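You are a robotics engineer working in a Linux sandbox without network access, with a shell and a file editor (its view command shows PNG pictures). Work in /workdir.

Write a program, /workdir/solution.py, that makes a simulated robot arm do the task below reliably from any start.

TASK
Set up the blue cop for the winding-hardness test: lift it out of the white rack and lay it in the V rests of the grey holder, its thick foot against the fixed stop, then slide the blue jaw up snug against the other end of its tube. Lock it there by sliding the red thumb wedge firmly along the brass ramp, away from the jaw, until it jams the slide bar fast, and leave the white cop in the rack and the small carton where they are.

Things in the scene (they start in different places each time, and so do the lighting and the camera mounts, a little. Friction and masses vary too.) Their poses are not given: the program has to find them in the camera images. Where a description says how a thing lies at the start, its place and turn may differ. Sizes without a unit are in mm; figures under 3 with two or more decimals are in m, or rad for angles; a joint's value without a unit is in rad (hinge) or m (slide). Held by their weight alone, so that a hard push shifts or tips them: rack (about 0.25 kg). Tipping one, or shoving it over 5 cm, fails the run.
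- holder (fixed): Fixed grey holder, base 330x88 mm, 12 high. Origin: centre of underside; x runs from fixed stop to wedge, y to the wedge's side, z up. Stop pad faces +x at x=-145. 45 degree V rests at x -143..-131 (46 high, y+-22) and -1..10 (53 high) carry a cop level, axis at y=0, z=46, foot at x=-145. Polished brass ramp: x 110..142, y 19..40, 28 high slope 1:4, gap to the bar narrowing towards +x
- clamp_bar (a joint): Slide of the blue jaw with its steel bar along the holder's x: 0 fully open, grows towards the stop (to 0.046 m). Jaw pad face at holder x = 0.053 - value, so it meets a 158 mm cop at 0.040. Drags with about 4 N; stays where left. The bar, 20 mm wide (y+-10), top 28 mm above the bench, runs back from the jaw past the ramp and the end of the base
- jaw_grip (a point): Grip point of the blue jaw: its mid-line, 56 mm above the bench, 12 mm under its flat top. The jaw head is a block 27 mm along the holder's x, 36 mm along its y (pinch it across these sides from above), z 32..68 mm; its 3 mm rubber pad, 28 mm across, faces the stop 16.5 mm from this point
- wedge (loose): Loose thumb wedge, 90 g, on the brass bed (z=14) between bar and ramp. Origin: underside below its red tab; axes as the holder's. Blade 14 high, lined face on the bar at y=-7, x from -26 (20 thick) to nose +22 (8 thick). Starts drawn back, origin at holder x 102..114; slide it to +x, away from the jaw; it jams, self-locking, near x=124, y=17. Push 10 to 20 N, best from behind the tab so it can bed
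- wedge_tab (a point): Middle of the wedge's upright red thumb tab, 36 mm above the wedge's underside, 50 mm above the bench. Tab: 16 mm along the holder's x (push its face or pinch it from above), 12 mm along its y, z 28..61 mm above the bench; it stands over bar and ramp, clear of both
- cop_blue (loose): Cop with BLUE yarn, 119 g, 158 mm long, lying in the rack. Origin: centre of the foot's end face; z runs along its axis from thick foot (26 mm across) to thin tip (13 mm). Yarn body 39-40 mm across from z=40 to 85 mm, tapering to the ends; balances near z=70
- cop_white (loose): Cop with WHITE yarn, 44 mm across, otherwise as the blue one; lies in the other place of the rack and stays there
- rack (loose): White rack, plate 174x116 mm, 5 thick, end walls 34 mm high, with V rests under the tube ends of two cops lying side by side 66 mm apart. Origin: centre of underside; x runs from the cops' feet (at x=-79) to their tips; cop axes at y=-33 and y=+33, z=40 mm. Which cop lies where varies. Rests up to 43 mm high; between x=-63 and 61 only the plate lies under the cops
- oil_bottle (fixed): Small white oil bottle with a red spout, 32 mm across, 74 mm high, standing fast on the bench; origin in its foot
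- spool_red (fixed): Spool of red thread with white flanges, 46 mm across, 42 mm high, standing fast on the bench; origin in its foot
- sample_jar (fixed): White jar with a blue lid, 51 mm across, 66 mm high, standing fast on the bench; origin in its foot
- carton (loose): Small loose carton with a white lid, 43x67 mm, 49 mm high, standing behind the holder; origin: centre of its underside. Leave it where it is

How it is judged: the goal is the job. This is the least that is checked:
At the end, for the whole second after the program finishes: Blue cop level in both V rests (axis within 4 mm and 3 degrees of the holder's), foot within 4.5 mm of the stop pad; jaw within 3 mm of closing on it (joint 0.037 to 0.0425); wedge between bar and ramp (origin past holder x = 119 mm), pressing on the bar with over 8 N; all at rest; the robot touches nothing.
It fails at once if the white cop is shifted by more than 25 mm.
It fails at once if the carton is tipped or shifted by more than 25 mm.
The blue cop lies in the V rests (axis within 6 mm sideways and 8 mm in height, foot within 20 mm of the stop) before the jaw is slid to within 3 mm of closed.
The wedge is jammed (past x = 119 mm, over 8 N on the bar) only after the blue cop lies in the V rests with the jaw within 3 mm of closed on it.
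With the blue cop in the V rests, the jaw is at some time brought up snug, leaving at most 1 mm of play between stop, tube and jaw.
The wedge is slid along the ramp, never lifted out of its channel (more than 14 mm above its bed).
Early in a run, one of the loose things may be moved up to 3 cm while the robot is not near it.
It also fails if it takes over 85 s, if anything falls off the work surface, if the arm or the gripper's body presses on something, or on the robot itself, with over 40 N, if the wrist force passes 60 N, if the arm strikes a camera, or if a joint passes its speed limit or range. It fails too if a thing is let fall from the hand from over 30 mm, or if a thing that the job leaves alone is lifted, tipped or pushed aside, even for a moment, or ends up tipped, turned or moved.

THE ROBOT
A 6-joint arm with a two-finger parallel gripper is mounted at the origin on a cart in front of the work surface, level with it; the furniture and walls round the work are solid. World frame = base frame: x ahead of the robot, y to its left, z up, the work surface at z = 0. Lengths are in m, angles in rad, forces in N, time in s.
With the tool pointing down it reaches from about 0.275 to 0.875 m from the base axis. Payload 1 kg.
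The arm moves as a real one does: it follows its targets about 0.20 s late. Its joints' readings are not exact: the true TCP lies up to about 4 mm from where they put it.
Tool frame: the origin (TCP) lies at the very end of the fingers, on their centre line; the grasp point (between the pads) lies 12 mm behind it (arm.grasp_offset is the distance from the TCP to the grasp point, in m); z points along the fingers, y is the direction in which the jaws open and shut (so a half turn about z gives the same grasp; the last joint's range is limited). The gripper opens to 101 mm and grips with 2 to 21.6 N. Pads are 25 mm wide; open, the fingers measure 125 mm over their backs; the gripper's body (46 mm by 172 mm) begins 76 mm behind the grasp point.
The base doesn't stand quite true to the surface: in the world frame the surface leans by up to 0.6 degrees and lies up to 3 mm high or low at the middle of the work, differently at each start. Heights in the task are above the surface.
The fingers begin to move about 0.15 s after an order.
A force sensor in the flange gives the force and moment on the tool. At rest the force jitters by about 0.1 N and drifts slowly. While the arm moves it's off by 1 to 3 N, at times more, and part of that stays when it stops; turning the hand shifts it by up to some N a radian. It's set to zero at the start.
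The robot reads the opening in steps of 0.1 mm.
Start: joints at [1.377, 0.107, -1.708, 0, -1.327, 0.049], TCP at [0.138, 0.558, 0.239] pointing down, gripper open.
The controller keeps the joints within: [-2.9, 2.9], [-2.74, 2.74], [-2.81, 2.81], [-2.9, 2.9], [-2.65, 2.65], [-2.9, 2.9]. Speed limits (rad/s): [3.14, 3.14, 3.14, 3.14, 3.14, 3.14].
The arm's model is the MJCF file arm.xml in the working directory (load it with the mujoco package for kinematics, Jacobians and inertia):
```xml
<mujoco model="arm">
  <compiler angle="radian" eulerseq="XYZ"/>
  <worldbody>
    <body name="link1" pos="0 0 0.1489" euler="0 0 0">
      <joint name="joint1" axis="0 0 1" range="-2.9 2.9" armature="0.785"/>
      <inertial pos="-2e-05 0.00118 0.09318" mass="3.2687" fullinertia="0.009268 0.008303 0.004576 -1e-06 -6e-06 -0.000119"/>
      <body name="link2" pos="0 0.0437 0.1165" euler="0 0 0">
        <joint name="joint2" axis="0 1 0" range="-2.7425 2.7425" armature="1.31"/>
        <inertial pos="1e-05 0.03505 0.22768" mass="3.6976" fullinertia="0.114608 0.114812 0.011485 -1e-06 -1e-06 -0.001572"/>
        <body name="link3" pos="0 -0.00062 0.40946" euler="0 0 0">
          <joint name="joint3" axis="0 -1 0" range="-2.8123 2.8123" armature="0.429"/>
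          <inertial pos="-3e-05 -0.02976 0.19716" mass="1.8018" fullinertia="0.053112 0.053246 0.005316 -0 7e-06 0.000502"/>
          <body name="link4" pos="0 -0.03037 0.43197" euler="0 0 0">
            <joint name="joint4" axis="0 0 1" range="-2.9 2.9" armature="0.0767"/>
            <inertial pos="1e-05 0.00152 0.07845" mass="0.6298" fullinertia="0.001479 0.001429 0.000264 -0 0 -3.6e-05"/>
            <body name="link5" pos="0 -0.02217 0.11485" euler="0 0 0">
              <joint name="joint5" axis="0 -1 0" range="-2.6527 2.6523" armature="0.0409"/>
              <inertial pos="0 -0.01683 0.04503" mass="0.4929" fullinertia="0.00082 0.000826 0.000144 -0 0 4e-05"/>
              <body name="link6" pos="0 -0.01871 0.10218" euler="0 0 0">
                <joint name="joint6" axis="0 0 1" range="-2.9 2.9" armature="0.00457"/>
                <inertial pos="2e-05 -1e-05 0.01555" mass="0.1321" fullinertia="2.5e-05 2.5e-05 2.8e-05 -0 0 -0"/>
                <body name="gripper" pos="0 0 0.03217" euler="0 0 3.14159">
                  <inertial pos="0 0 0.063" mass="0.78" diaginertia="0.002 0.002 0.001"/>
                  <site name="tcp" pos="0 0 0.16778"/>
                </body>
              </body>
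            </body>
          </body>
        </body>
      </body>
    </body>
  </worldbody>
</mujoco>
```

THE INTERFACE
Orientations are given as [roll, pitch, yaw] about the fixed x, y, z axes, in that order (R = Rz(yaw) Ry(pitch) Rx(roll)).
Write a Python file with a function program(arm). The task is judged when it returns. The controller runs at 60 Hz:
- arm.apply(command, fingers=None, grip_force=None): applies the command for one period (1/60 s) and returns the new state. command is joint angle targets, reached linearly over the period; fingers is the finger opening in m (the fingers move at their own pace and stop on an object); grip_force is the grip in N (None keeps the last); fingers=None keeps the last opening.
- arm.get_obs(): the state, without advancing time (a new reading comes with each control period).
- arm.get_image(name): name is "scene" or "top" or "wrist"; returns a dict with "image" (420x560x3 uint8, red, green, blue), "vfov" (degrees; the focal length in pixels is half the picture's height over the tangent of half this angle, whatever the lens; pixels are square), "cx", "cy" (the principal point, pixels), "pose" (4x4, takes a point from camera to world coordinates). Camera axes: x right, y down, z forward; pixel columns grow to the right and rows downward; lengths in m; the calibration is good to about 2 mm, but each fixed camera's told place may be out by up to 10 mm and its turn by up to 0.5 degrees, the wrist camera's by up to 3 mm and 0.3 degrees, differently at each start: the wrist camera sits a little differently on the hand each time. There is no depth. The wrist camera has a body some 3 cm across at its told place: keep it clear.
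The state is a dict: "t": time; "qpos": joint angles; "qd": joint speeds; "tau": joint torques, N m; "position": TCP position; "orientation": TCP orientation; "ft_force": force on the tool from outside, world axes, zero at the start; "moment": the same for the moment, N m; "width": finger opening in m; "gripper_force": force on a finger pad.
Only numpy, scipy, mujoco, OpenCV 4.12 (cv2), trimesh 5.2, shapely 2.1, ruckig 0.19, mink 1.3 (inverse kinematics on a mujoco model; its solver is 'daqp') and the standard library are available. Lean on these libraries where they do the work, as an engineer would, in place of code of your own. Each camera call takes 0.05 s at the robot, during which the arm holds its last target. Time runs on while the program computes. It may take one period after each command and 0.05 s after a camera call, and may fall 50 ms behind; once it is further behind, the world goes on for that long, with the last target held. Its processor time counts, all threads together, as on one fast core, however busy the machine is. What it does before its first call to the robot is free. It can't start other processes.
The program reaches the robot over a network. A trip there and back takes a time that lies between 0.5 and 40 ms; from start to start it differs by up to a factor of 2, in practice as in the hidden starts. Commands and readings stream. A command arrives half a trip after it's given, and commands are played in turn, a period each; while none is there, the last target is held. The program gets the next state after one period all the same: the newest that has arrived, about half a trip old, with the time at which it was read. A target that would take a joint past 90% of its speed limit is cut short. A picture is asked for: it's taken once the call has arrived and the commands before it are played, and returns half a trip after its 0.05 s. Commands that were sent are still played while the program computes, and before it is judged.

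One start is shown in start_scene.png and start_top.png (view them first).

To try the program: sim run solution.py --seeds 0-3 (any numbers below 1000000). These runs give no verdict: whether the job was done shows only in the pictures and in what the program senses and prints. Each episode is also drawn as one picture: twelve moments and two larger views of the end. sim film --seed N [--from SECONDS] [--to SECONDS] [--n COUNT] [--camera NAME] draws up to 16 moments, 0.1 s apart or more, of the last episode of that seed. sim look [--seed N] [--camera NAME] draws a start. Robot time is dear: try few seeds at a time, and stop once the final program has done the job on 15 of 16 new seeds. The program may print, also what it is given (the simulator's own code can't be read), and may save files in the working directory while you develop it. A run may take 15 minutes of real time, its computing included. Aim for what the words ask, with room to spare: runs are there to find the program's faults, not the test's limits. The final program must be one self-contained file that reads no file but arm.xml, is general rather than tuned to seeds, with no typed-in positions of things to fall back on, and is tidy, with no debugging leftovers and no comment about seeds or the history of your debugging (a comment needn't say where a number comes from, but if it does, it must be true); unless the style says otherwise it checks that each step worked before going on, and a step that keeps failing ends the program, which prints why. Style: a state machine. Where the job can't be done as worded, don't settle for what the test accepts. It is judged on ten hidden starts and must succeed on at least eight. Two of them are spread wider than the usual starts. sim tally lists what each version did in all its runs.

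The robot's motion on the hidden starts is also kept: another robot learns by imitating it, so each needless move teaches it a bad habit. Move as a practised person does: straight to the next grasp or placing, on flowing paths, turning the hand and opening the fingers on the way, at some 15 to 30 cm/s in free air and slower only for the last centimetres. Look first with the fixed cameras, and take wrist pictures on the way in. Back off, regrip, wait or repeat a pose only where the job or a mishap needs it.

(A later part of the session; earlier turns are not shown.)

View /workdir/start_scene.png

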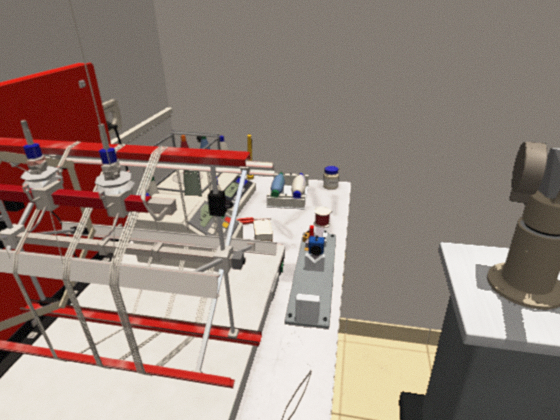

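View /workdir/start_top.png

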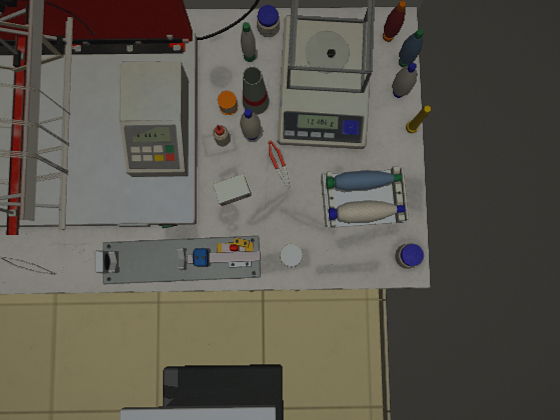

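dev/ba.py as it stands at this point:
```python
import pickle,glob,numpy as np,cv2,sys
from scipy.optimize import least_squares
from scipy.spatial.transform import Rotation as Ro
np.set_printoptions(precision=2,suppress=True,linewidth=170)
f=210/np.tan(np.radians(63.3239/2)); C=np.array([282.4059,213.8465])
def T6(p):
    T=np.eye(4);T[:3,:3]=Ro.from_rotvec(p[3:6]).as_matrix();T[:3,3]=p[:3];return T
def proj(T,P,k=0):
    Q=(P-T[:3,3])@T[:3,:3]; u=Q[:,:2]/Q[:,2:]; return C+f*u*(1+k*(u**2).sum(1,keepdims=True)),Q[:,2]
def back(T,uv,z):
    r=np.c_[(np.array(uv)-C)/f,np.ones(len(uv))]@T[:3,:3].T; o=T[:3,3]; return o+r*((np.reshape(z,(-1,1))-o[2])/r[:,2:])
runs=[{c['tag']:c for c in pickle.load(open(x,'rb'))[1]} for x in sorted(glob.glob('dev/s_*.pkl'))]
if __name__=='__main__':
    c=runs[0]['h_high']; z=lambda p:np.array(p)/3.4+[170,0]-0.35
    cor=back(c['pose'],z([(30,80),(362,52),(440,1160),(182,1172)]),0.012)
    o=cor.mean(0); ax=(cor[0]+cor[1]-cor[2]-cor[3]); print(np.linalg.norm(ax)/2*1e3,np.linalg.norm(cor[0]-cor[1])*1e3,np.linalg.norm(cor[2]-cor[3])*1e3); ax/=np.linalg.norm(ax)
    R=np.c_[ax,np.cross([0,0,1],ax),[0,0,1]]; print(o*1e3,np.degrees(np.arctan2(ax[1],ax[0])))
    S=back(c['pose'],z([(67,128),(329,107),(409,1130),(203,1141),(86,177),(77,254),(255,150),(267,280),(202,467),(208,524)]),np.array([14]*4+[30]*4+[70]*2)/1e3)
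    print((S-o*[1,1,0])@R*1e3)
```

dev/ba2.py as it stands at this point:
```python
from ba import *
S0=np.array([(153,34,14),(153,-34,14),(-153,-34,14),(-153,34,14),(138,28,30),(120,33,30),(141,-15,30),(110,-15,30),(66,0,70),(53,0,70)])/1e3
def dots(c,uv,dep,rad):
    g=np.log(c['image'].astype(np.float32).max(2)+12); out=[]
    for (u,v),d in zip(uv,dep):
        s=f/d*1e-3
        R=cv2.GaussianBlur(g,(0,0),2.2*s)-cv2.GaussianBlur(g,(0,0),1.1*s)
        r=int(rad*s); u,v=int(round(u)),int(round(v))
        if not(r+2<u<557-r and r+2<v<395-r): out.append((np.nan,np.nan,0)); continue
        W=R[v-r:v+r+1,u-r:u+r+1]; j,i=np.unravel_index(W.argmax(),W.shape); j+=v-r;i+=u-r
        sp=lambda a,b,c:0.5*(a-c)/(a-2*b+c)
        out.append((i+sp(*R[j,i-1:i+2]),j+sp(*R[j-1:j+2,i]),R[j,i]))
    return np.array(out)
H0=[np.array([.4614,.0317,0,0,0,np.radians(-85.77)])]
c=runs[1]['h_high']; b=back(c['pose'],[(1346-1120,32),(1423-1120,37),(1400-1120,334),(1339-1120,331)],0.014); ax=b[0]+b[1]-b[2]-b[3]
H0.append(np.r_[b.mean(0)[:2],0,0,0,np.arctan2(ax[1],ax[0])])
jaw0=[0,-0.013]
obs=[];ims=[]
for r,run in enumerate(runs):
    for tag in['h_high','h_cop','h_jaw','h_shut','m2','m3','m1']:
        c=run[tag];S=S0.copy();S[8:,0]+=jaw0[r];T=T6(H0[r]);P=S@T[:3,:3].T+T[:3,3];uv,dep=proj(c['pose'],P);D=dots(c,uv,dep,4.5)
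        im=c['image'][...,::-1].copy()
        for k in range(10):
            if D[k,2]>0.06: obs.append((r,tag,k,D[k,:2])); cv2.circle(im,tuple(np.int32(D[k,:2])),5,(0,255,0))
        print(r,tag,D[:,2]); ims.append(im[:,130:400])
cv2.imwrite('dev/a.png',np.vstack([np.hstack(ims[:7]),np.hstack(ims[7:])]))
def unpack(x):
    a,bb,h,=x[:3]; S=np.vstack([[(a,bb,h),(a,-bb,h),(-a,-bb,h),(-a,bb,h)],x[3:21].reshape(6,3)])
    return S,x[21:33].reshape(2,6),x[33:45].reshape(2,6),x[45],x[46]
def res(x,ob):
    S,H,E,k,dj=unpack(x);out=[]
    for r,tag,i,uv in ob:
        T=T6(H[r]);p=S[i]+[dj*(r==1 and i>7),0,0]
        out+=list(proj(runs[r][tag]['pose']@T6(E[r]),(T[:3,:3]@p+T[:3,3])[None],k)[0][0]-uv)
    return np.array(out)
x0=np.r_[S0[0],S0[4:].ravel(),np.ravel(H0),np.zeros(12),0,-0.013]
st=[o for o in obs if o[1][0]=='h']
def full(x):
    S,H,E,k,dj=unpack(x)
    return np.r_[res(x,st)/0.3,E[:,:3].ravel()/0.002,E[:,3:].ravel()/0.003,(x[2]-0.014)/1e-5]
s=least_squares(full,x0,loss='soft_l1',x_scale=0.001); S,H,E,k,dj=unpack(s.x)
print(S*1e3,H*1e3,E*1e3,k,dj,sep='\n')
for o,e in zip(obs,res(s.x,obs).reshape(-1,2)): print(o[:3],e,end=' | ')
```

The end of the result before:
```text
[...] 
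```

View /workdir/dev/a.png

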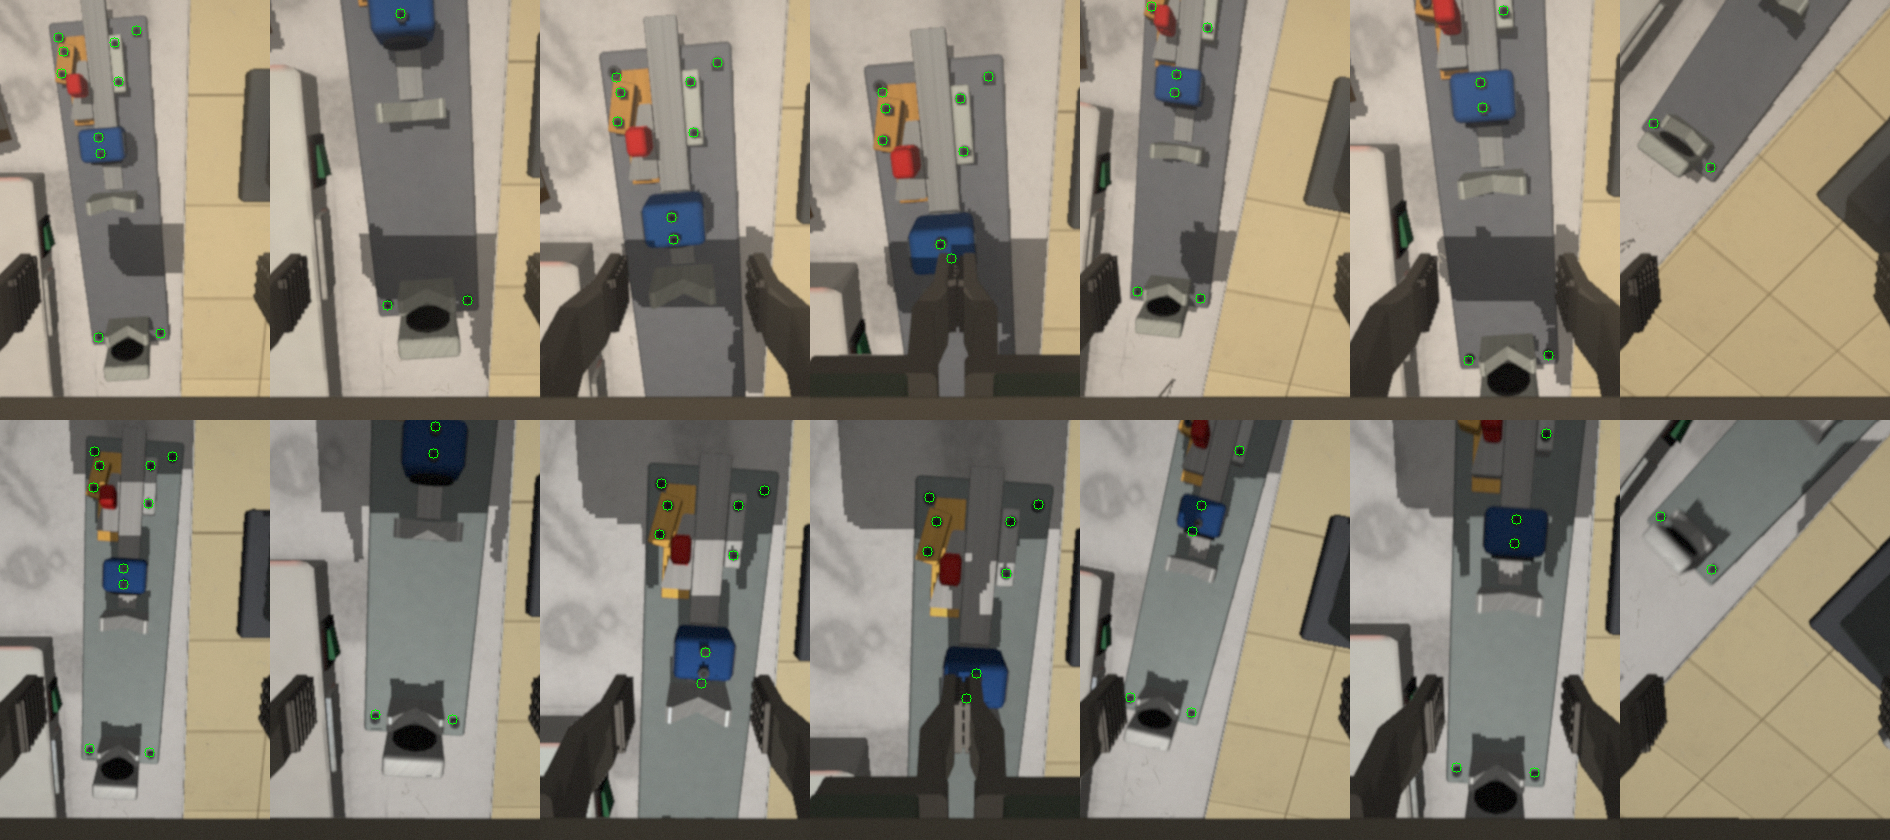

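```bash
cd /workdir; mkdir -p dev/w; for s in $(seq 1 60); do p=$(sim look --seed $s --camera wrist | awk '{print $2}'); mv $p dev/w/w_$s.png; done; cat > dev/f1.py <<'E'
from ba import *
ims=[cv2.imread(f'dev/w/w_{s}.png') for s in range(1,61)]
G=[np.log(i.astype(np.float32).mean(2)+8) for i in ims]
boxes=[(125,245,182,325),(380,245,437,325)]
sh=np.zeros((60,2,2)); means=[]
def edge(g):
    g=cv2.GaussianBlur(g,(0,0),1); return np.dstack([cv2.Sobel(g,5,1,0),cv2.Sobel(g,5,0,1)])
for b,(x0,y0,x1,y1) in enumerate(boxes):
    ref=G[0]
    for it in range(3):
        t=edge(ref)[y0:y1,x0:x1]; al=[]
        for s,g in enumerate(G):
            R=cv2.matchTemplate(edge(g)[y0-16:y1+16,x0-16:x1+16],t,cv2.TM_CCORR_NORMED); j,i=np.unravel_index(R.argmax(),R.shape)
            sp=lambda a,b,c:0.5*(a-c)/(a-2*b+c)
            sh[s,b]=i-16+sp(*R[j,i-1:i+2]),j-16+sp(*R[j-1:j+2,i])
        sh[:,b]-=sh[:,b].mean(0)
        ref=np.mean([cv2.warpAffine(g,np.float32([[1,0,-d[0]],[0,1,-d[1]]]),(560,420),flags=cv2.INTER_CUBIC) for g,d in zip(G,sh[:,b])],0)
    means.append(ref)
print(sh.reshape(60,4).std(0),sh.reshape(60,4).min(0),sh.reshape(60,4).max(0),(sh[:,1]-sh[:,0]).std(0))
np.savez('dev/fm.npz',means=means,sh=sh)
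def show(g,x0,y0):
    im=cv2.resize(np.exp(g)[y0:y0+100,x0:x0+80],None,fx=9,fy=9,interpolation=cv2.INTER_CUBIC); im=cv2.cvtColor(np.uint8(np.clip(im/220,0,1)**0.6*255),8)
    for k in range(0,100,10):
        cv2.line(im,(k*9+4,0),(k*9+4,900),(255,150,0)); cv2.line(im,(0,k*9+4),(900,k*9+4),(255,150,0))
        cv2.putText(im,str(x0+k),(k*9+6,12),0,0.45,(0,0,255)); cv2.putText(im,str(y0+k),(2,k*9+18),0,0.45,(0,0,255))
    return im
g=lambda r,t:np.log(runs[r][t]['image'].astype(np.float32).mean(2)+8)
cv2.imwrite('dev/a.png',np.hstack([show(means[0],110,240),show(means[1],380,240)]))
cv2.imwrite('dev/b.png',np.hstack([show(g(0,'h_high'),380,240),show(g(0,'h_jaw'),320,240)]))
cv2.imwrite('dev/c.png',np.vstack([np.hstack([im[220:370:2,60:500:2] for im in ims[i:i+6]]) for i in range(0,60,6)]))
E
python3 dev/f1.py
```

View /workdir/dev/a.png

View /workdir/dev/b.png

View /workdir/dev/c.png

```text
[2.62 3.19 2.71 3.16] [-6.99 -6.44 -5.38 -6.07] [5.27 5.79 6.11 6.  ] [1.99 0.68]
```

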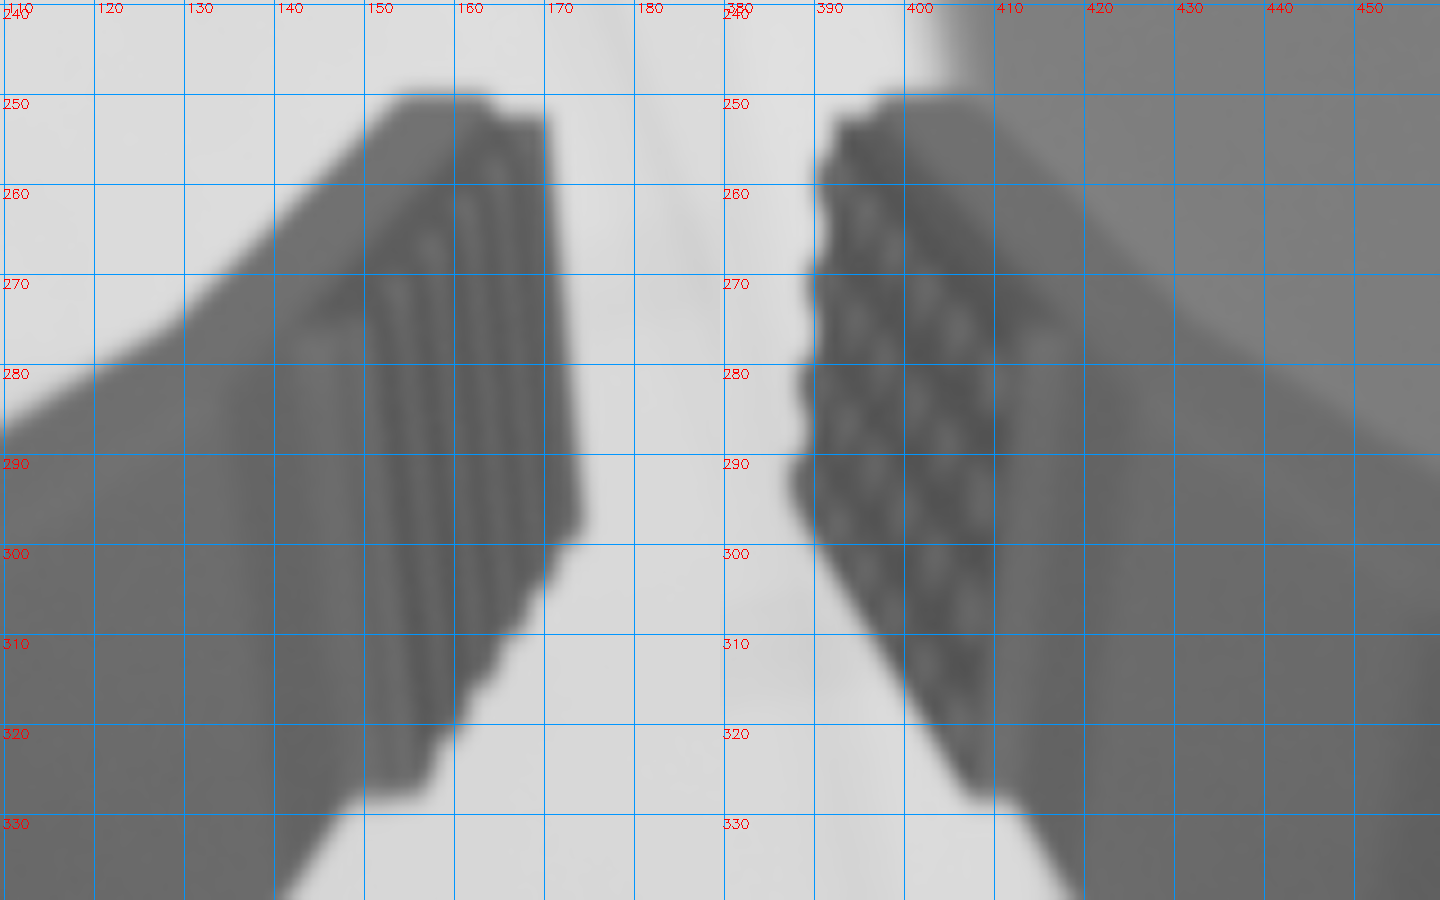

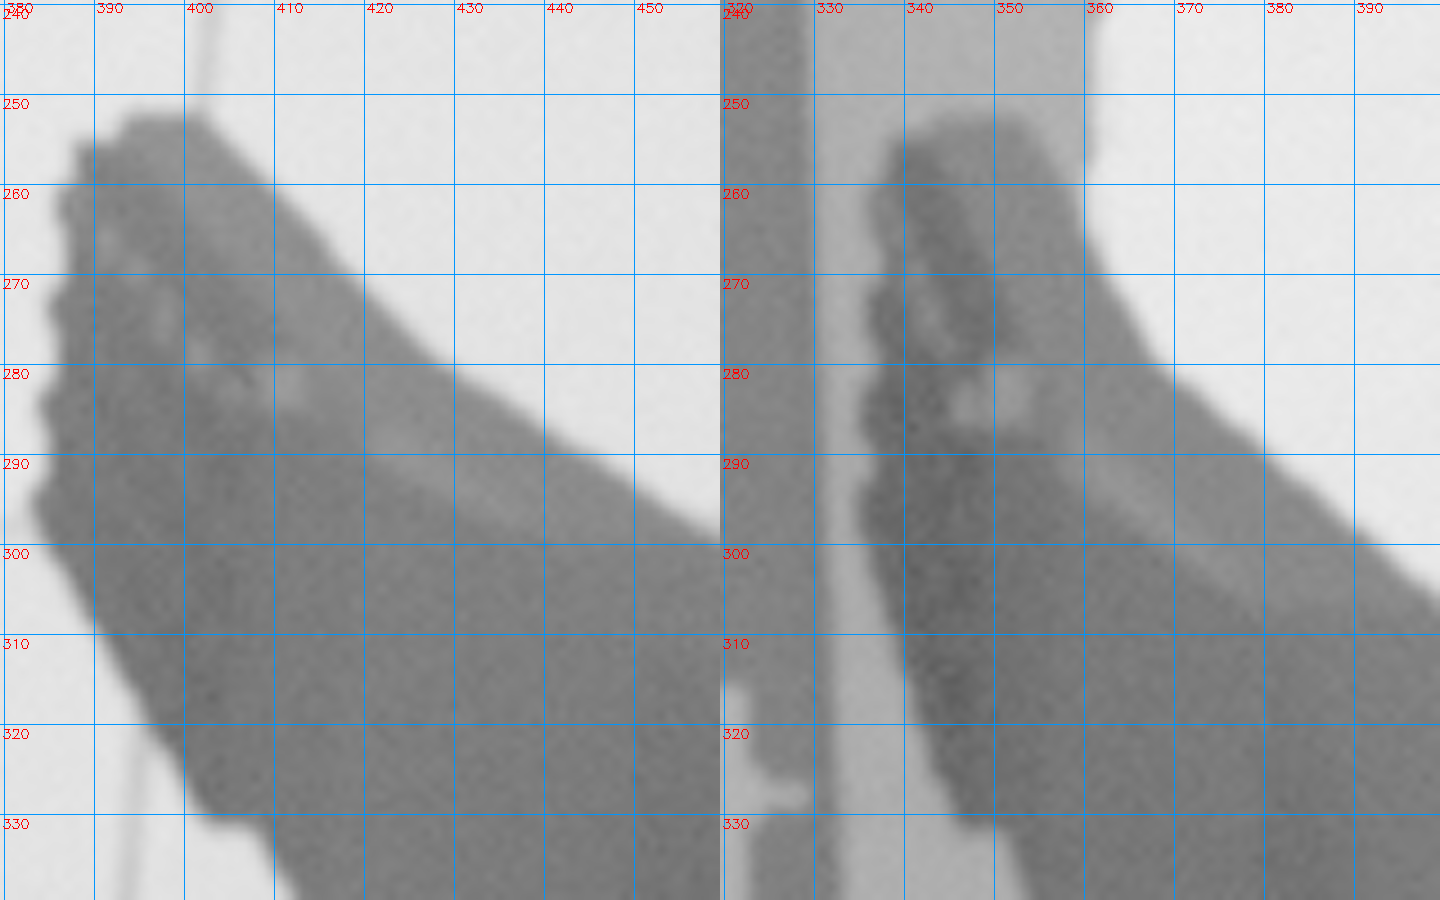

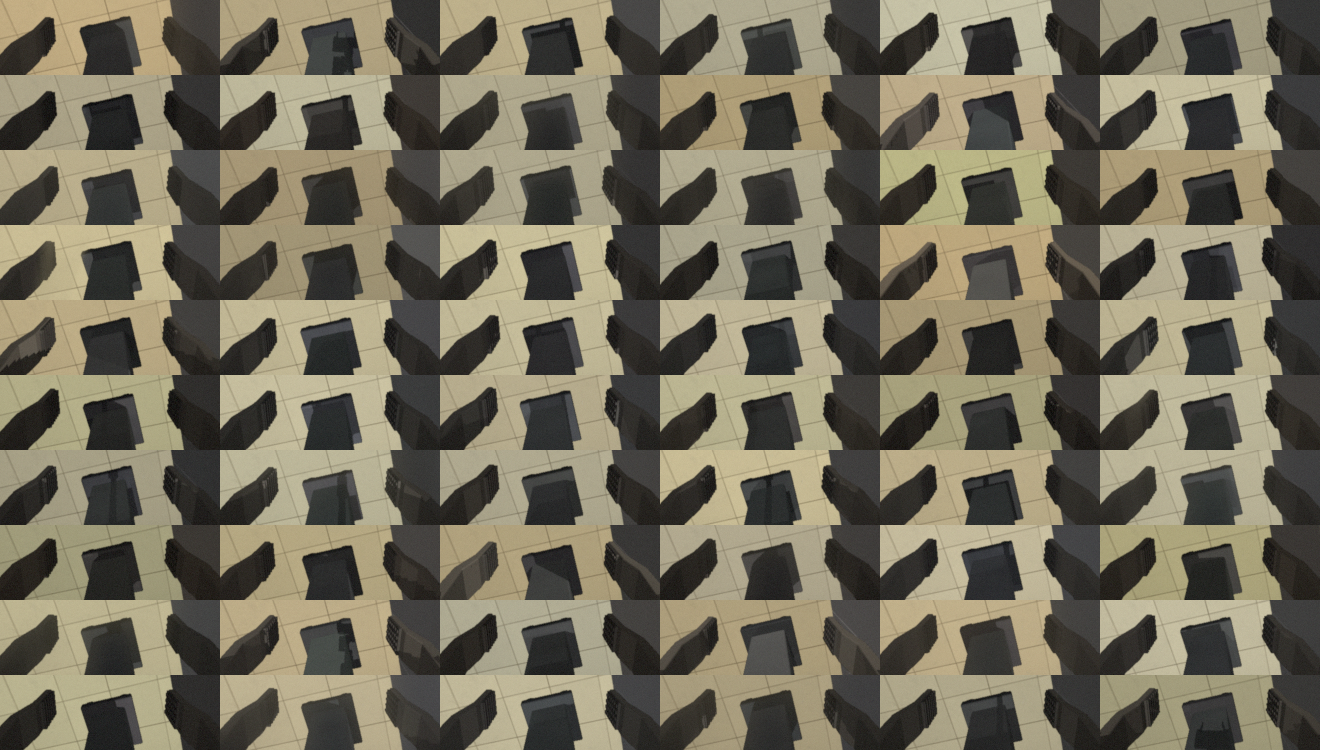

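```bash
cd /workdir; cat > dev/f2.py <<'E'
from ba import *
c=runs[0]['r_low'];o=c['obs'];T=np.eye(4);T[:3,:3]=Ro.from_euler('xyz',o['orientation']).as_matrix();T[:3,3]=o['position']
M=np.linalg.inv(T)@c['pose']; print(M.round(5).tolist())
def ony(uv,y):
    r=M[:3,:3]@np.r_[(np.array(uv)-C)/f,1]; return (M[:3,3]+r*(y-M[1,3])/r[1])*1e3
w=0.100716/2
for uv in[(170.5,252),(174.7,298),(156.5,328)]: print(uv,ony(uv,-w))
for uv in[(392,252),(390,257),(386.8,295),(407,328)]: print(uv,ony(uv,w))
print(proj(M,np.array([[.0125,w,0],[-.0125,w,0],[.0125,-w,0],[-.0125,-w,0],[.0125,w,-.023],[-.0125,w,-.023]])))
# stereo from finger travel (first run), outer front corners
w2=0.055045/2
for a,b in[((402,252.3),(353.5,252.3)),((427,279),(367.5,279)),((460,300),(392.5,300)),((402.5,331),(346,331)),((383,296),(334.3,296))]:
    Z=f*(w-w2)/(a[0]-b[0]); print(a,(M@np.r_[(np.array(a)-C)/f*Z,Z,1])[:3]*1e3-[0,w*1e3,0])
E
python3 dev/f2.py
cat > dev/ba3.py <<'E'
from ba import *
exec(open('dev/ba2.py').read().split('def dots')[0])
def dots(c,uv,dep,rad):
    g=np.log(c['image'].astype(np.float32).max(2)+12); out=[]
    for (u,v),d in zip(uv,dep):
        s=f/d*1e-3
        b=cv2.GaussianBlur(g,(0,0),1.1*s); xx,yy,xy=[cv2.Sobel(b,5,*k,scale=0.25) for k in((2,0),(0,2),(1,1))]
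        R=((xx+yy)/2-np.hypot((xx-yy)/2,xy))*(1.1*s)**2
        r=int(rad*s); u,v=int(round(u)),int(round(v))
        if not(r+2<u<557-r and r+2<v<395-r): out.append((np.nan,np.nan,0)); continue
        W=R[v-r:v+r+1,u-r:u+r+1]; j,i=np.unravel_index(W.argmax(),W.shape); j+=v-r;i+=u-r
        sp=lambda a,b,c:0.5*(a-c)/(a-2*b+c)
        out.append((i+sp(*R[j,i-1:i+2]),j+sp(*R[j-1:j+2,i]),R[j,i]))
    return np.array(out)
src='H0=[np'+open('dev/ba2.py').read().split('H0=[np')[1]
src=src.replace('>0.06','>0.04').replace('(x[2]-0.014)/1e-5]','(x[2]-0.0145)/1e-5,k/1e-4,H[:,3:5].ravel()/0.01,(S[4,2]-S[5:8,2])/1e-4,(S[8,2]-S[9,2])/1e-4,S[8:,1]/1e-4,(S[6,1]-S[7,1])/1e-4]').replace("soft_l1","cauchy").replace('-0.013]','-0.009]')
exec(src)
E
python3 dev/ba3.py
```

```text
[[-0.00075, -0.96532, -0.26105, 0.0691], [1.0, -0.00078, -0.0, 0.00037], [-0.0002, -0.26105, 0.96532, -0.14782], [0.0, 0.0, 0.0, 1.0]]
(170.5, 252) [ 12.16 -50.36  -3.37]
(174.7, 298) [-10.94 -50.36  -3.44]
(156.5, 328) [-11.02 -50.36 -27.47]
(392, 252) [11.69 50.36 -2.39]
(390, 257) [ 8.38 50.36 -0.29]
(386.8, 295) [-11.08  50.36  -0.47]
(407, 328) [-10.88  50.36 -27.81]
(array([[390.54, 248.45],
       [386.27, 297.19],
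       [172.75, 248.62],
       [177.15, 297.35],
       [408.3 , 269.25],
       [402.55, 324.66]]), array([0.16, 0.16, 0.16, 0.16, 0.14, 0.14]))
(402, 252.3) [9.72 6.3  2.21]
(427, 279) [ 10.8    5.48 -28.2 ]
(460, 300) [ 10.84  10.07 -44.24]
(402.5, 331) [-12.58  -1.49 -27.34]
(383, 296) [-9.81 -2.85 -3.75]
0 h_high [0.07 0.06 0.11 0.1  0.1  0.11 0.1  0.11 0.11 0.1 ]
0 h_cop [0.   0.   0.08 0.16 0.   0.   0.   0.   0.   0.12]
0 h_jaw [0.08 0.06 0.   0.   0.12 0.13 0.12 0.13 0.19 0.19]
0 h_shut [0.09 0.07 0.   0.   0.13 0.15 0.12 0.14 0.22 0.06]
0 m2 [0.   0.   0.11 0.11 0.   0.11 0.   0.1  0.09 0.09]
0 m3 [0.   0.   0.13 0.14 0.   0.   0.   0.12 0.12 0.13]
0 m1 [0.   0.   0.08 0.09 0.   0.   0.   0.   0.   0.  ]
1 h_high [0.1  0.1  0.1  0.12 0.15 0.19 0.17 0.16 0.12 0.09]
1 h_cop [0.   0.   0.13 0.13 0.   0.   0.   0.   0.   0.13]
1 h_jaw [0.13 0.12 0.   0.   0.18 0.22 0.19 0.19 0.1  0.15]
1 h_shut [0.15 0.16 0.   0.   0.21 0.23 0.19 0.21 0.11 0.07]
1 m2 [0.   0.   0.09 0.1  0.   0.   0.   0.14 0.14 0.09]
1 m3 [0.   0.   0.12 0.12 0.   0.   0.   0.16 0.16 0.15]
1 m1 [0.   0.   0.07 0.08 0.   0.   0.   0.   0.   0.  ]
[[ 151.3    33.94   14.5 ]
 [ 151.3   -33.94   14.5 ]
 [-151.3   -33.94   14.5 ]
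 [-151.3    33.94   14.5 ]
 [ 136.48   27.63   32.1 ]
 [ 119.31   31.85   32.1 ]
 [ 139.82  -15.73   32.09]
 [ 109.44  -15.72   32.11]
 [  65.37   -0.08   70.56]
 [  52.55    0.05   70.56]]
[[  462.59    31.71     5.77    -1.31     2.66 -1502.37]
 [  453.04   -14.37     0.74   -24.49   -20.64 -1637.96]]
[[ 0.   -0.01 -0.01 -2.34 -2.73  4.77]
 [ 0.02 -0.01 -0.01 -0.14 -3.22 -1.89]]
1.267096388956636e-07
-0.007562120017899813
(0, 'h_high', 0) [-0.02  0.06] | (0, 'h_high', 1) [0.18 0.7 ] | (0, 'h_high', 2) [-0.43  0.18] | (0, 'h_high', 3) [-0.07  0.08] | (0, 'h_high', 4) [-0.06 -0.02] | (0, 'h_high', 5) [-0.44 -0.17] | (0, 'h_high', 6) [-0.13 -0.24] | (0, 'h_high', 7) [ 0.27 -0.02] | (0, 'h_high', 8) [0.05 0.22] | (0, 'h_high', 9) [0.1  0.01] | (0, 'h_cop', 2) [ 0.04 -0.22] | (0, 'h_cop', 3) [ 0.06 -0.06] | (0, 'h_cop', 9) [ 0.05 -0.01] | (0, 'h_jaw', 0) [-4.01 -6.88] | (0, 'h_jaw', 1) [-0.21 -0.08] | (0, 'h_jaw', 4) [0.01 0.95] | (0, 'h_jaw', 5) [0.   0.49] | (0, 'h_jaw', 6) [ 0.06 -0.1 ] | (0, 'h_jaw', 7) [0.2  0.01] | (0, 'h_jaw', 8) [-0.06 -0.08] | (0, 'h_jaw', 9) [-0.12 -0.06] | (0, 'h_shut', 0) [-3.95 -6.73] | (0, 'h_shut', 1) [0.02 0.12] | (0, 'h_shut', 4) [-0.04  0.81] | (0, 'h_shut', 5) [ 0.04 -0.07] | (0, 'h_shut', 6) [-0.05  0.05] | (0, 'h_shut', 7) [ 0.27 -0.93] | (0, 'h_shut', 8) [-0.05  0.01] | (0, 'h_shut', 9) [-9.08 10.51] | (0, 'm2', 2) [-0.54 -0.61] | (0, 'm2', 3) [-0.45 -0.69] | (0, 'm2', 5) [-0.71 -1.34] | (0, 'm2', 7) [-0.3  -1.04] | (0, 'm2', 8) [-0.09 -0.91] | (0, 'm2', 9) [-0.43 -0.57] | (0, 'm3', 2) [-0.91  0.04] | (0, 'm3', 3) [-0.08  0.07] | (0, 'm3', 7) [0.24 0.59] | (0, 'm3', 8) [0.2 0.2] | (0, 'm3', 9) [ 0.07 -0.25] | (0, 'm1', 2) [-0.69 -2.96] | (0, 'm1', 3) [-0.87 -3.15] | (1, 'h_high', 0) [ 0.43 -1.39] | (1, 'h_high', 1) [-0.09  0.11] | (1, 'h_high', 2) [ 0.99 -0.35] | (1, 'h_high', 3) [-0.02 -0.1 ] | (1, 'h_high', 4) [-0.01  0.78] | (1, 'h_high', 5) [-0.6   0.47] | (1, 'h_high', 6) [-0.01 -0.03] | (1, 'h_high', 7) [-0.1   0.23] | (1, 'h_high',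 8) [-0.17 -0.64] | (1, 'h_high', 9) [ 0.1  -1.19] | (1, 'h_cop', 2) [1.91 0.12] | (1, 'h_cop', 3) [-0.01  0.45] | (1, 'h_cop', 9) [0.   0.03] | (1, 'h_jaw', 0) [-0.04 -0.98] | (1, 'h_jaw', 1) [-0.03 -0.39] | (1, 'h_jaw', 4) [-0.06 -0.23] | (1, 'h_jaw', 5) [ 0.06 -0.26] | (1, 'h_jaw', 6) [-0.04  0.01] | (1, 'h_jaw', 7) [-0.3  -0.16] | (1, 'h_jaw', 8) [-0.78  5.85] | (1, 'h_jaw', 9) [0.14 5.44] | (1, 'h_shut', 0) [ 0.04 -1.41] | (1, 'h_shut', 1) [0.79 0.22] | (1, 'h_shut', 4) [ 0.37 -0.1 ] | (1, 'h_shut', 5) [0.08 0.93] | (1, 'h_shut', 6) [0.01 0.25] | (1, 'h_shut', 7) [-0.81  0.05] | (1, 'h_shut', 8) [0.02 5.04] | (1, 'h_shut', 9) [6.78 1.48] | (1, 'm2', 2) [-1.53  0.47] | (1, 'm2', 3) [-0.43  0.65] | (1, 'm2', 7) [-0.67  1.43] | (1, 'm2', 8) [-0.75  0.88] | (1, 'm2', 9) [1.01 0.72] | (1, 'm3', 2) [0.88 0.22] | (1, 'm3', 3) [-0.91 -0.07] | (1, 'm3', 7) [0.11 1.96] | (1, 'm3', 8) [0.01 0.44] | (1, 'm3', 9) [-0.5  -0.21] | (1, 'm1', 2) [-0.27 -0.15] | (1, 'm1', 3) [1.24 2.2 ] |
```

```bash
cd /workdir; cat > dev/ba4.py <<'E'
from ba import *
exec('def dots'+open('dev/ba3.py').read().split('def dots(')[1].split("src=")[0].join(['(','']))
def model(x):
    a,b,h,r1x,r1y,r2x,r2y,hz,g1,g2,gy,jd,jz=x[:13]
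    return np.array([(a,b,h),(a,-b,h),(-a,-b,h),(-a,b,h),(r1x,r1y,hz),(r2x,r2y,hz),(g1,gy,hz),(g2,gy,hz),(jd,0,jz),(-jd,0,jz)])
def pred(x,r,tag):
    p=x[13+13*r:26+13*r]; S=model(x); S[8:,0]+=p[12]; T=T6(p[:6]); return proj(runs[r][tag]['pose']@T6(p[6:12]),S@T[:3,:3].T+T[:3,3])
x=np.r_[np.array([152,34,14.5,137,28,120,32,31,140,110,-15.7,6.5,70.5])/1e3,.4626,.0317,0.005,0,0,-1.502,np.zeros(6),.059,.453,-.0144,0,0,0,-1.638,np.zeros(6),0.051]
for it in range(4):
    O={(r,t):dots(runs[r][t],*pred(x,r,t),[5,4,3,2][it]) for r in(0,1) for t in['h_high','h_cop','h_jaw','h_shut','m3']}
    def res(x):
        out=[]
        for (r,t),D in O.items():
            e=(pred(x,r,t)[0]-D[:,:2])[D[:,2]>0.04]/(0.3 if t[0]=='h' else 0.8); n=np.linalg.norm(e,axis=1,keepdims=True)+1e-9
            out+=list((e/n*np.sqrt(4*np.log1p(n*n/4))).ravel())
        for r in(0,1):
            p=x[13+13*r:26+13*r]; out+=list(np.r_[p[3:5]/0.006,p[6:9]/0.002,p[9:12]/0.003])
        return np.r_[out,(x[2]-0.0145)/1e-4]
    x=least_squares(res,x,method='lm',x_scale=0.001).x
print(x[:13]*1e3,x[13:26]*1e3,x[26:]*1e3,sep='\n')
for (r,t),D in O.items(): print(r,t,*[f'{k}:{e}' for k,e in enumerate(pred(x,r,t)[0]-D[:,:2]) if D[k,2]>0.04])
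ims=[]
for r,t in[(0,'h_high'),(0,'h_jaw'),(1,'h_high'),(1,'h_jaw')]:
    im=cv2.resize(runs[r][t]['image'][:,180:340,::-1],None,fx=3,fy=3,interpolation=cv2.INTER_CUBIC)
    p=x[13+13*r:26+13*r];T=T6(p[:6]);pr=lambda S:np.int32(((proj(runs[r][t]['pose']@T6(p[6:12]),np.array(S)@T[:3,:3].T+T[:3,3])[0]-[180,0])*3+1)*16)
    cv2.polylines(im,[pr([(.165,.044,.012),(.165,-.044,.012),(-.165,-.044,.012),(-.165,.044,.012)]),pr([(p[12]+a*.0135,b*.018,.068) for a,b in[(1,1),(1,-1),(-1,-1),(-1,1)]]),pr([(-.001,.022,.053),(.01,.022,.053),(.01,-.022,.053),(-.001,-.022,.053)]),pr([(-.143,.022,.046),(-.131,.022,.046),(-.131,-.022,.046),(-.143,-.022,.046)])],True,(0,255,0),1,cv2.LINE_AA,4)
    ims.append(im)
cv2.imwrite('dev/a.png',np.hstack(ims))
E
python3 dev/ba4.py
```

View /workdir/dev/a.png

```text
[150.77  33.93  14.5  136.16  27.54 118.9   31.67  32.32 139.21 108.84 -15.78   6.39  69.57]
[  462.73    31.16     6.78    -0.01     5.03 -1502.05    -0.02    -0.01    -0.02    -1.86    -3.49     4.82    58.35]
[  453.08   -13.93     1.12   -15.66   -10.26 -1637.91     0.01    -0.02    -0.01    -2.95    -3.73    -1.31    52.91]
0 h_high 0:[-0.07  0.07] 1:[0.2  0.63] 2:[-0.27  0.24] 3:[-0.12  0.13] 4:[-0.2  -0.41] 5:[-0.47 -0.4 ] 6:[-0.12 -0.31] 7:[ 0.3  -0.01] 8:[0.05 0.29] 9:[0.25 0.03]
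0 h_cop 2:[ 0.38 -0.4 ] 3:[-0.01 -0.22] 9:[0.15 0.05]
0 h_jaw 0:[0.06 0.18] 1:[-0.15 -0.13] 4:[-0.23  0.49] 5:[-0.06  0.34] 6:[ 0.25 -0.21] 7:[0.32 0.17] 8:[-0.19 -0.1 ] 9:[-0.03 -0.15]
0 h_shut 0:[ 0.02 -0.09] 1:[0.05 0.07] 4:[-0.31  0.35] 5:[-0.04 -0.15] 6:[0.01 0.  ] 7:[ 0.43 -0.51] 8:[-0.21 -0.04]
0 m3 2:[-0.55  0.19] 3:[-0.14  0.22] 7:[0.39 0.17] 8:[0.05 0.27] 9:[ 0.17 -0.27]
1 h_high 0:[ 0.65 -1.16] 1:[-0.2  0.2] 2:[ 1.22 -0.39] 3:[-0.04 -0.17] 4:[0.13 0.34] 5:[-0.26  0.11] 6:[ 0.01 -0.12] 7:[-0.03  0.01] 9:[-1.75 -0.17]
1 h_cop 2:[2.35 0.18] 3:[-0.07  0.48] 9:[ 0.34 -5.38]
1 h_jaw 0:[ 0.14 -0.44] 1:[-0.47 -0.04] 4:[ 0.19 -0.4 ] 5:[ 0.41 -0.42] 6:[-0.23  0.15] 7:[-0.31 -0.21] 8:[-0.69  0.97] 9:[0.44 0.61]
1 h_shut 0:[ 0.24 -0.85] 1:[0.25 0.58] 4:[ 0.59 -0.35] 5:[0.52 0.64] 6:[-0.2   0.38] 7:[-0.86  0.01] 8:[ 0.1 -0.2]
1 m3 2:[1.33 0.56] 3:[-0.91  0.22] 7:[0.02 2.14] 8:[ 0.17 -4.5 ] 9:[-0.35 -6.17]
```

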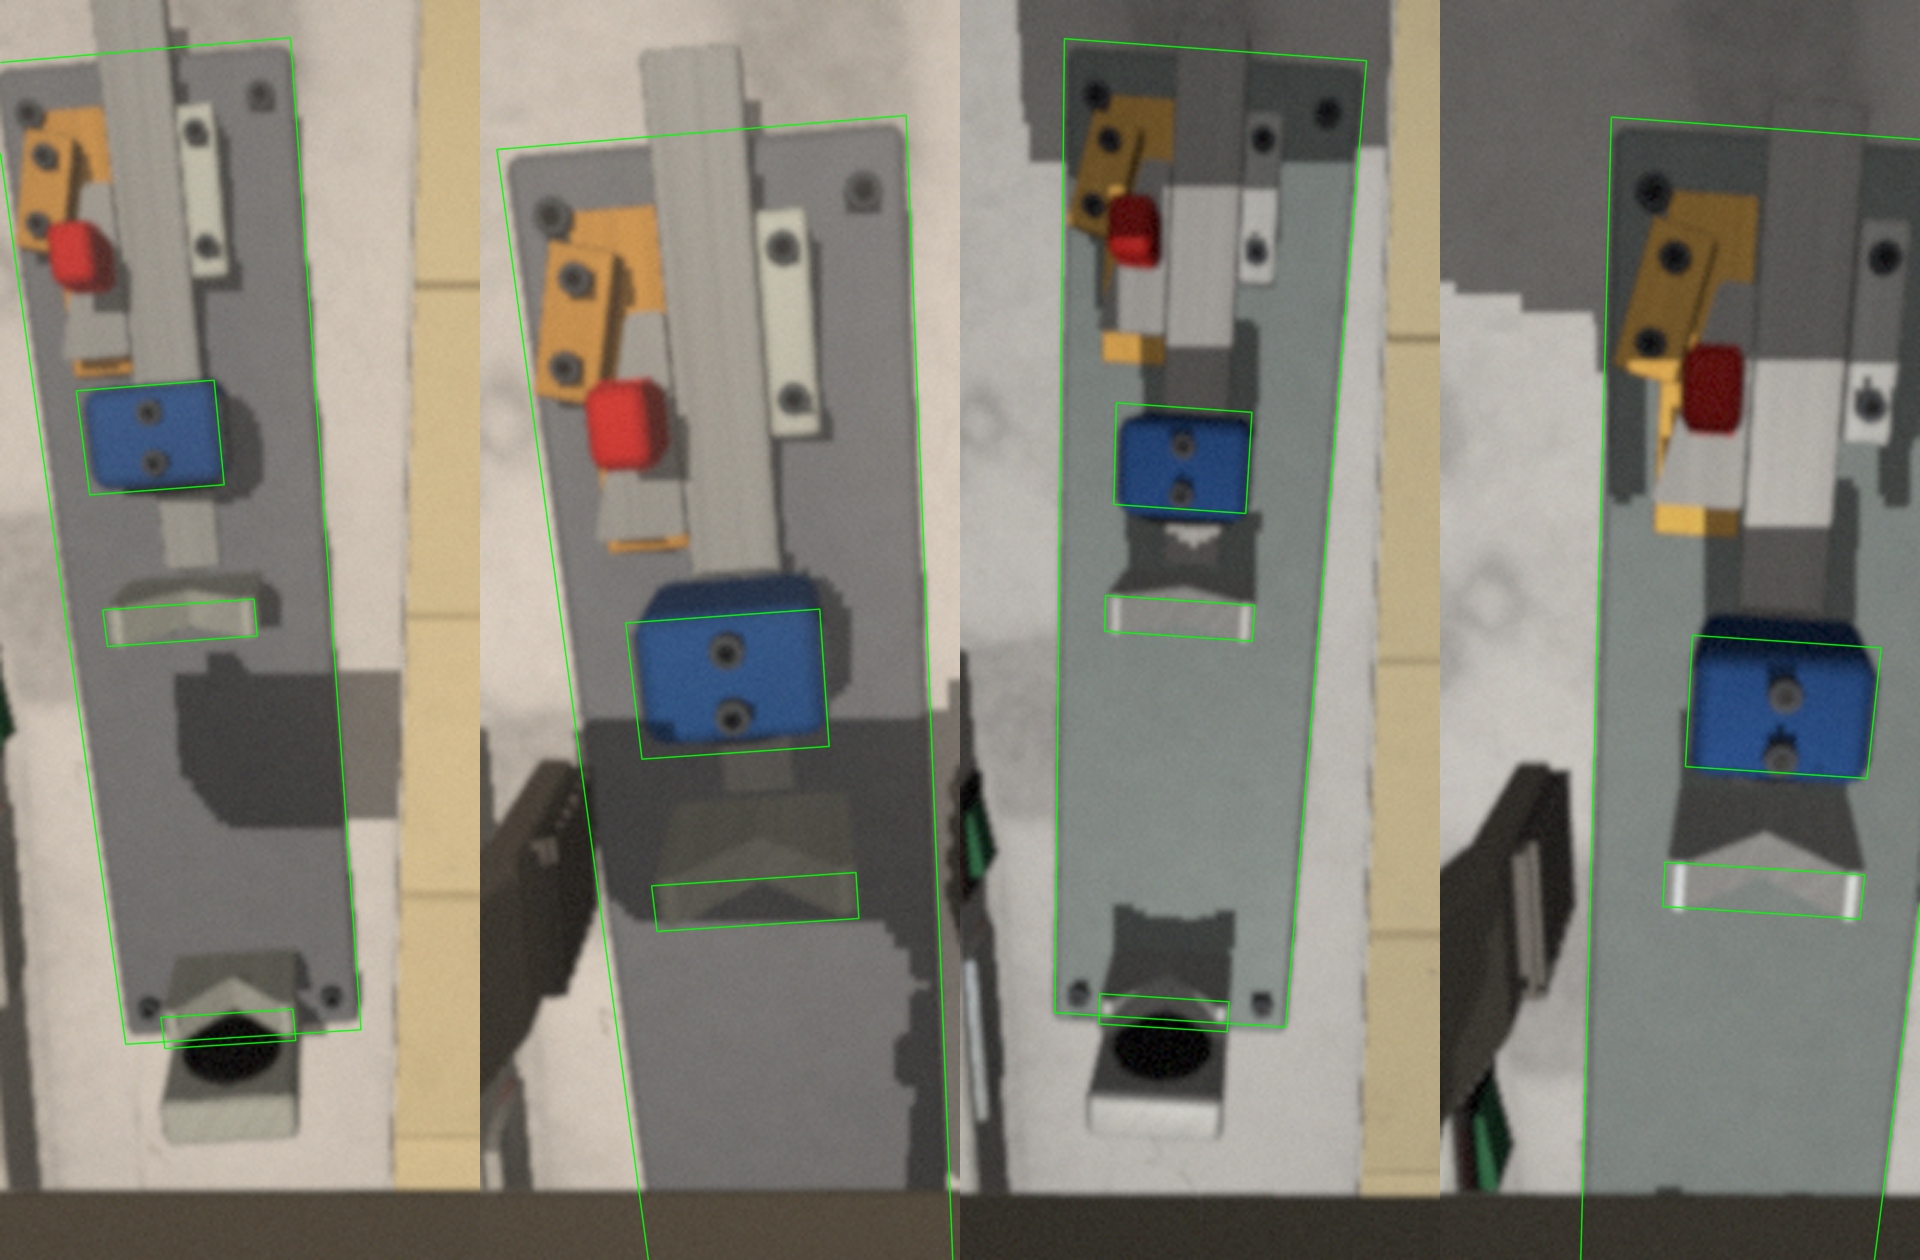

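```bash
cd /workdir; cat >> dev/ba4.py <<'E'
from scipy.ndimage import map_coordinates as mc
def prof(r,t,P):
    p=x[13+13*r:26+13*r];T=T6(p[:6]);uv=proj(runs[r][t]['pose']@T6(p[6:12]),P@T[:3,:3].T+T[:3,3])[0]
    return mc(runs[r][t]['image'].astype(float).mean(2),uv[:,::-1].T,order=1)
d=np.arange(-4,4.01,0.1)*1e-3
for r in(0,1):
  for t in['h_high','h_jaw','h_cop']:
    o=[]
    for name,pts,n in[('+x',[(.165,y) for y in np.linspace(.02,.038,8)],(1,0)),('+x',[(.165,-y) for y in np.linspace(.02,.038,8)],(1,0)),('-x',[(-.165,y) for y in np.linspace(.033,.04,8)],(-1,0)),('-x',[(-.165,-y) for y in np.linspace(.033,.04,8)],(-1,0)),('+y',[(u,.044) for u in np.linspace(0,.09,20)],(0,1)),('-y',[(u,-.044) for u in np.linspace(0,.09,20)],(0,-1))]:
        g=np.mean([prof(r,t,np.c_[a+d*n[0],b+d*n[1],d*0+.012]) for a,b in pts],0); gg=np.convolve(np.gradient(g),np.hanning(11),'same'); o.append(f'{name} {d[gg.argmax()]*1e3:.1f}({gg.max():.0f})')
    print(r,t,o)
# cop rectified
ims=[]
for r,t in[(0,'r_low'),(1,'r_low'),(0,'r_high'),(0,'m4')]:
    c=runs[r][t];p=x[13+13*r:26+13*r];o=runs[r]['r_low']['obs'];ya=o['orientation'][2]
    X,Y=np.meshgrid(np.arange(110,-110,-0.2)/1e3,np.arange(40,-40,-0.2)/1e3,indexing='ij')
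    P=np.c_[X.ravel(),Y.ravel(),X.ravel()*0]@Ro.from_euler('z',ya).as_matrix().T+np.r_[o['position'][:2],0.04+[0.003,0.0][r]]
    uv=proj(c['pose']@T6(p[6:12]),P)[0].astype(np.float32).reshape(*X.shape,2)
    im=cv2.remap(c['image'][...,::-1].copy(),uv,None,cv2.INTER_CUBIC); im=np.uint8((im/255)**0.7*255)
    for k in range(0,1100,50): cv2.line(im,(0,k),(400,k),(0,255,255)); cv2.putText(im,str(110-k//5),(0,k+12),0,0.4,(0,0,255))
    for k in range(0,400,50): cv2.line(im,(k,0),(k,1100),(0,255,255))
    ims.append(im)
cv2.imwrite('dev/a.png',np.hstack(ims))
E
python3 dev/ba4.py | tail -6
```

View /workdir/dev/a.png

```text
0 h_high ['+x -1.8(15)', '+x -1.6(10)', '-x -3.5(12)', '-x -3.5(11)', '+y -1.5(13)', '-y 0.7(17)']
0 h_jaw ['+x -1.5(22)', '+x -1.3(15)', '-x -4.0(0)', '-x -4.0(0)', '+y -1.7(15)', '-y -0.5(19)']
0 h_cop ['+x -4.0(0)', '+x -4.0(0)', '-x -3.2(16)', '-x -3.0(11)', '+y -1.2(16)', '-y -0.7(18)']
1 h_high ['+x -2.0(6)', '+x -1.7(7)', '-x 2.7(9)', '-x 2.8(6)', '+y -0.2(13)', '-y 0.0(16)']
1 h_jaw ['+x -1.4(9)', '+x -1.7(10)', '-x -4.0(0)', '-x -4.0(0)', '+y -0.3(21)', '-y -0.5(14)']
1 h_cop ['+x -4.0(0)', '+x -4.0(0)', '-x 2.8(10)', '-x 2.7(9)', '+y 0.0(11)', '-y -0.8(12)']
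```

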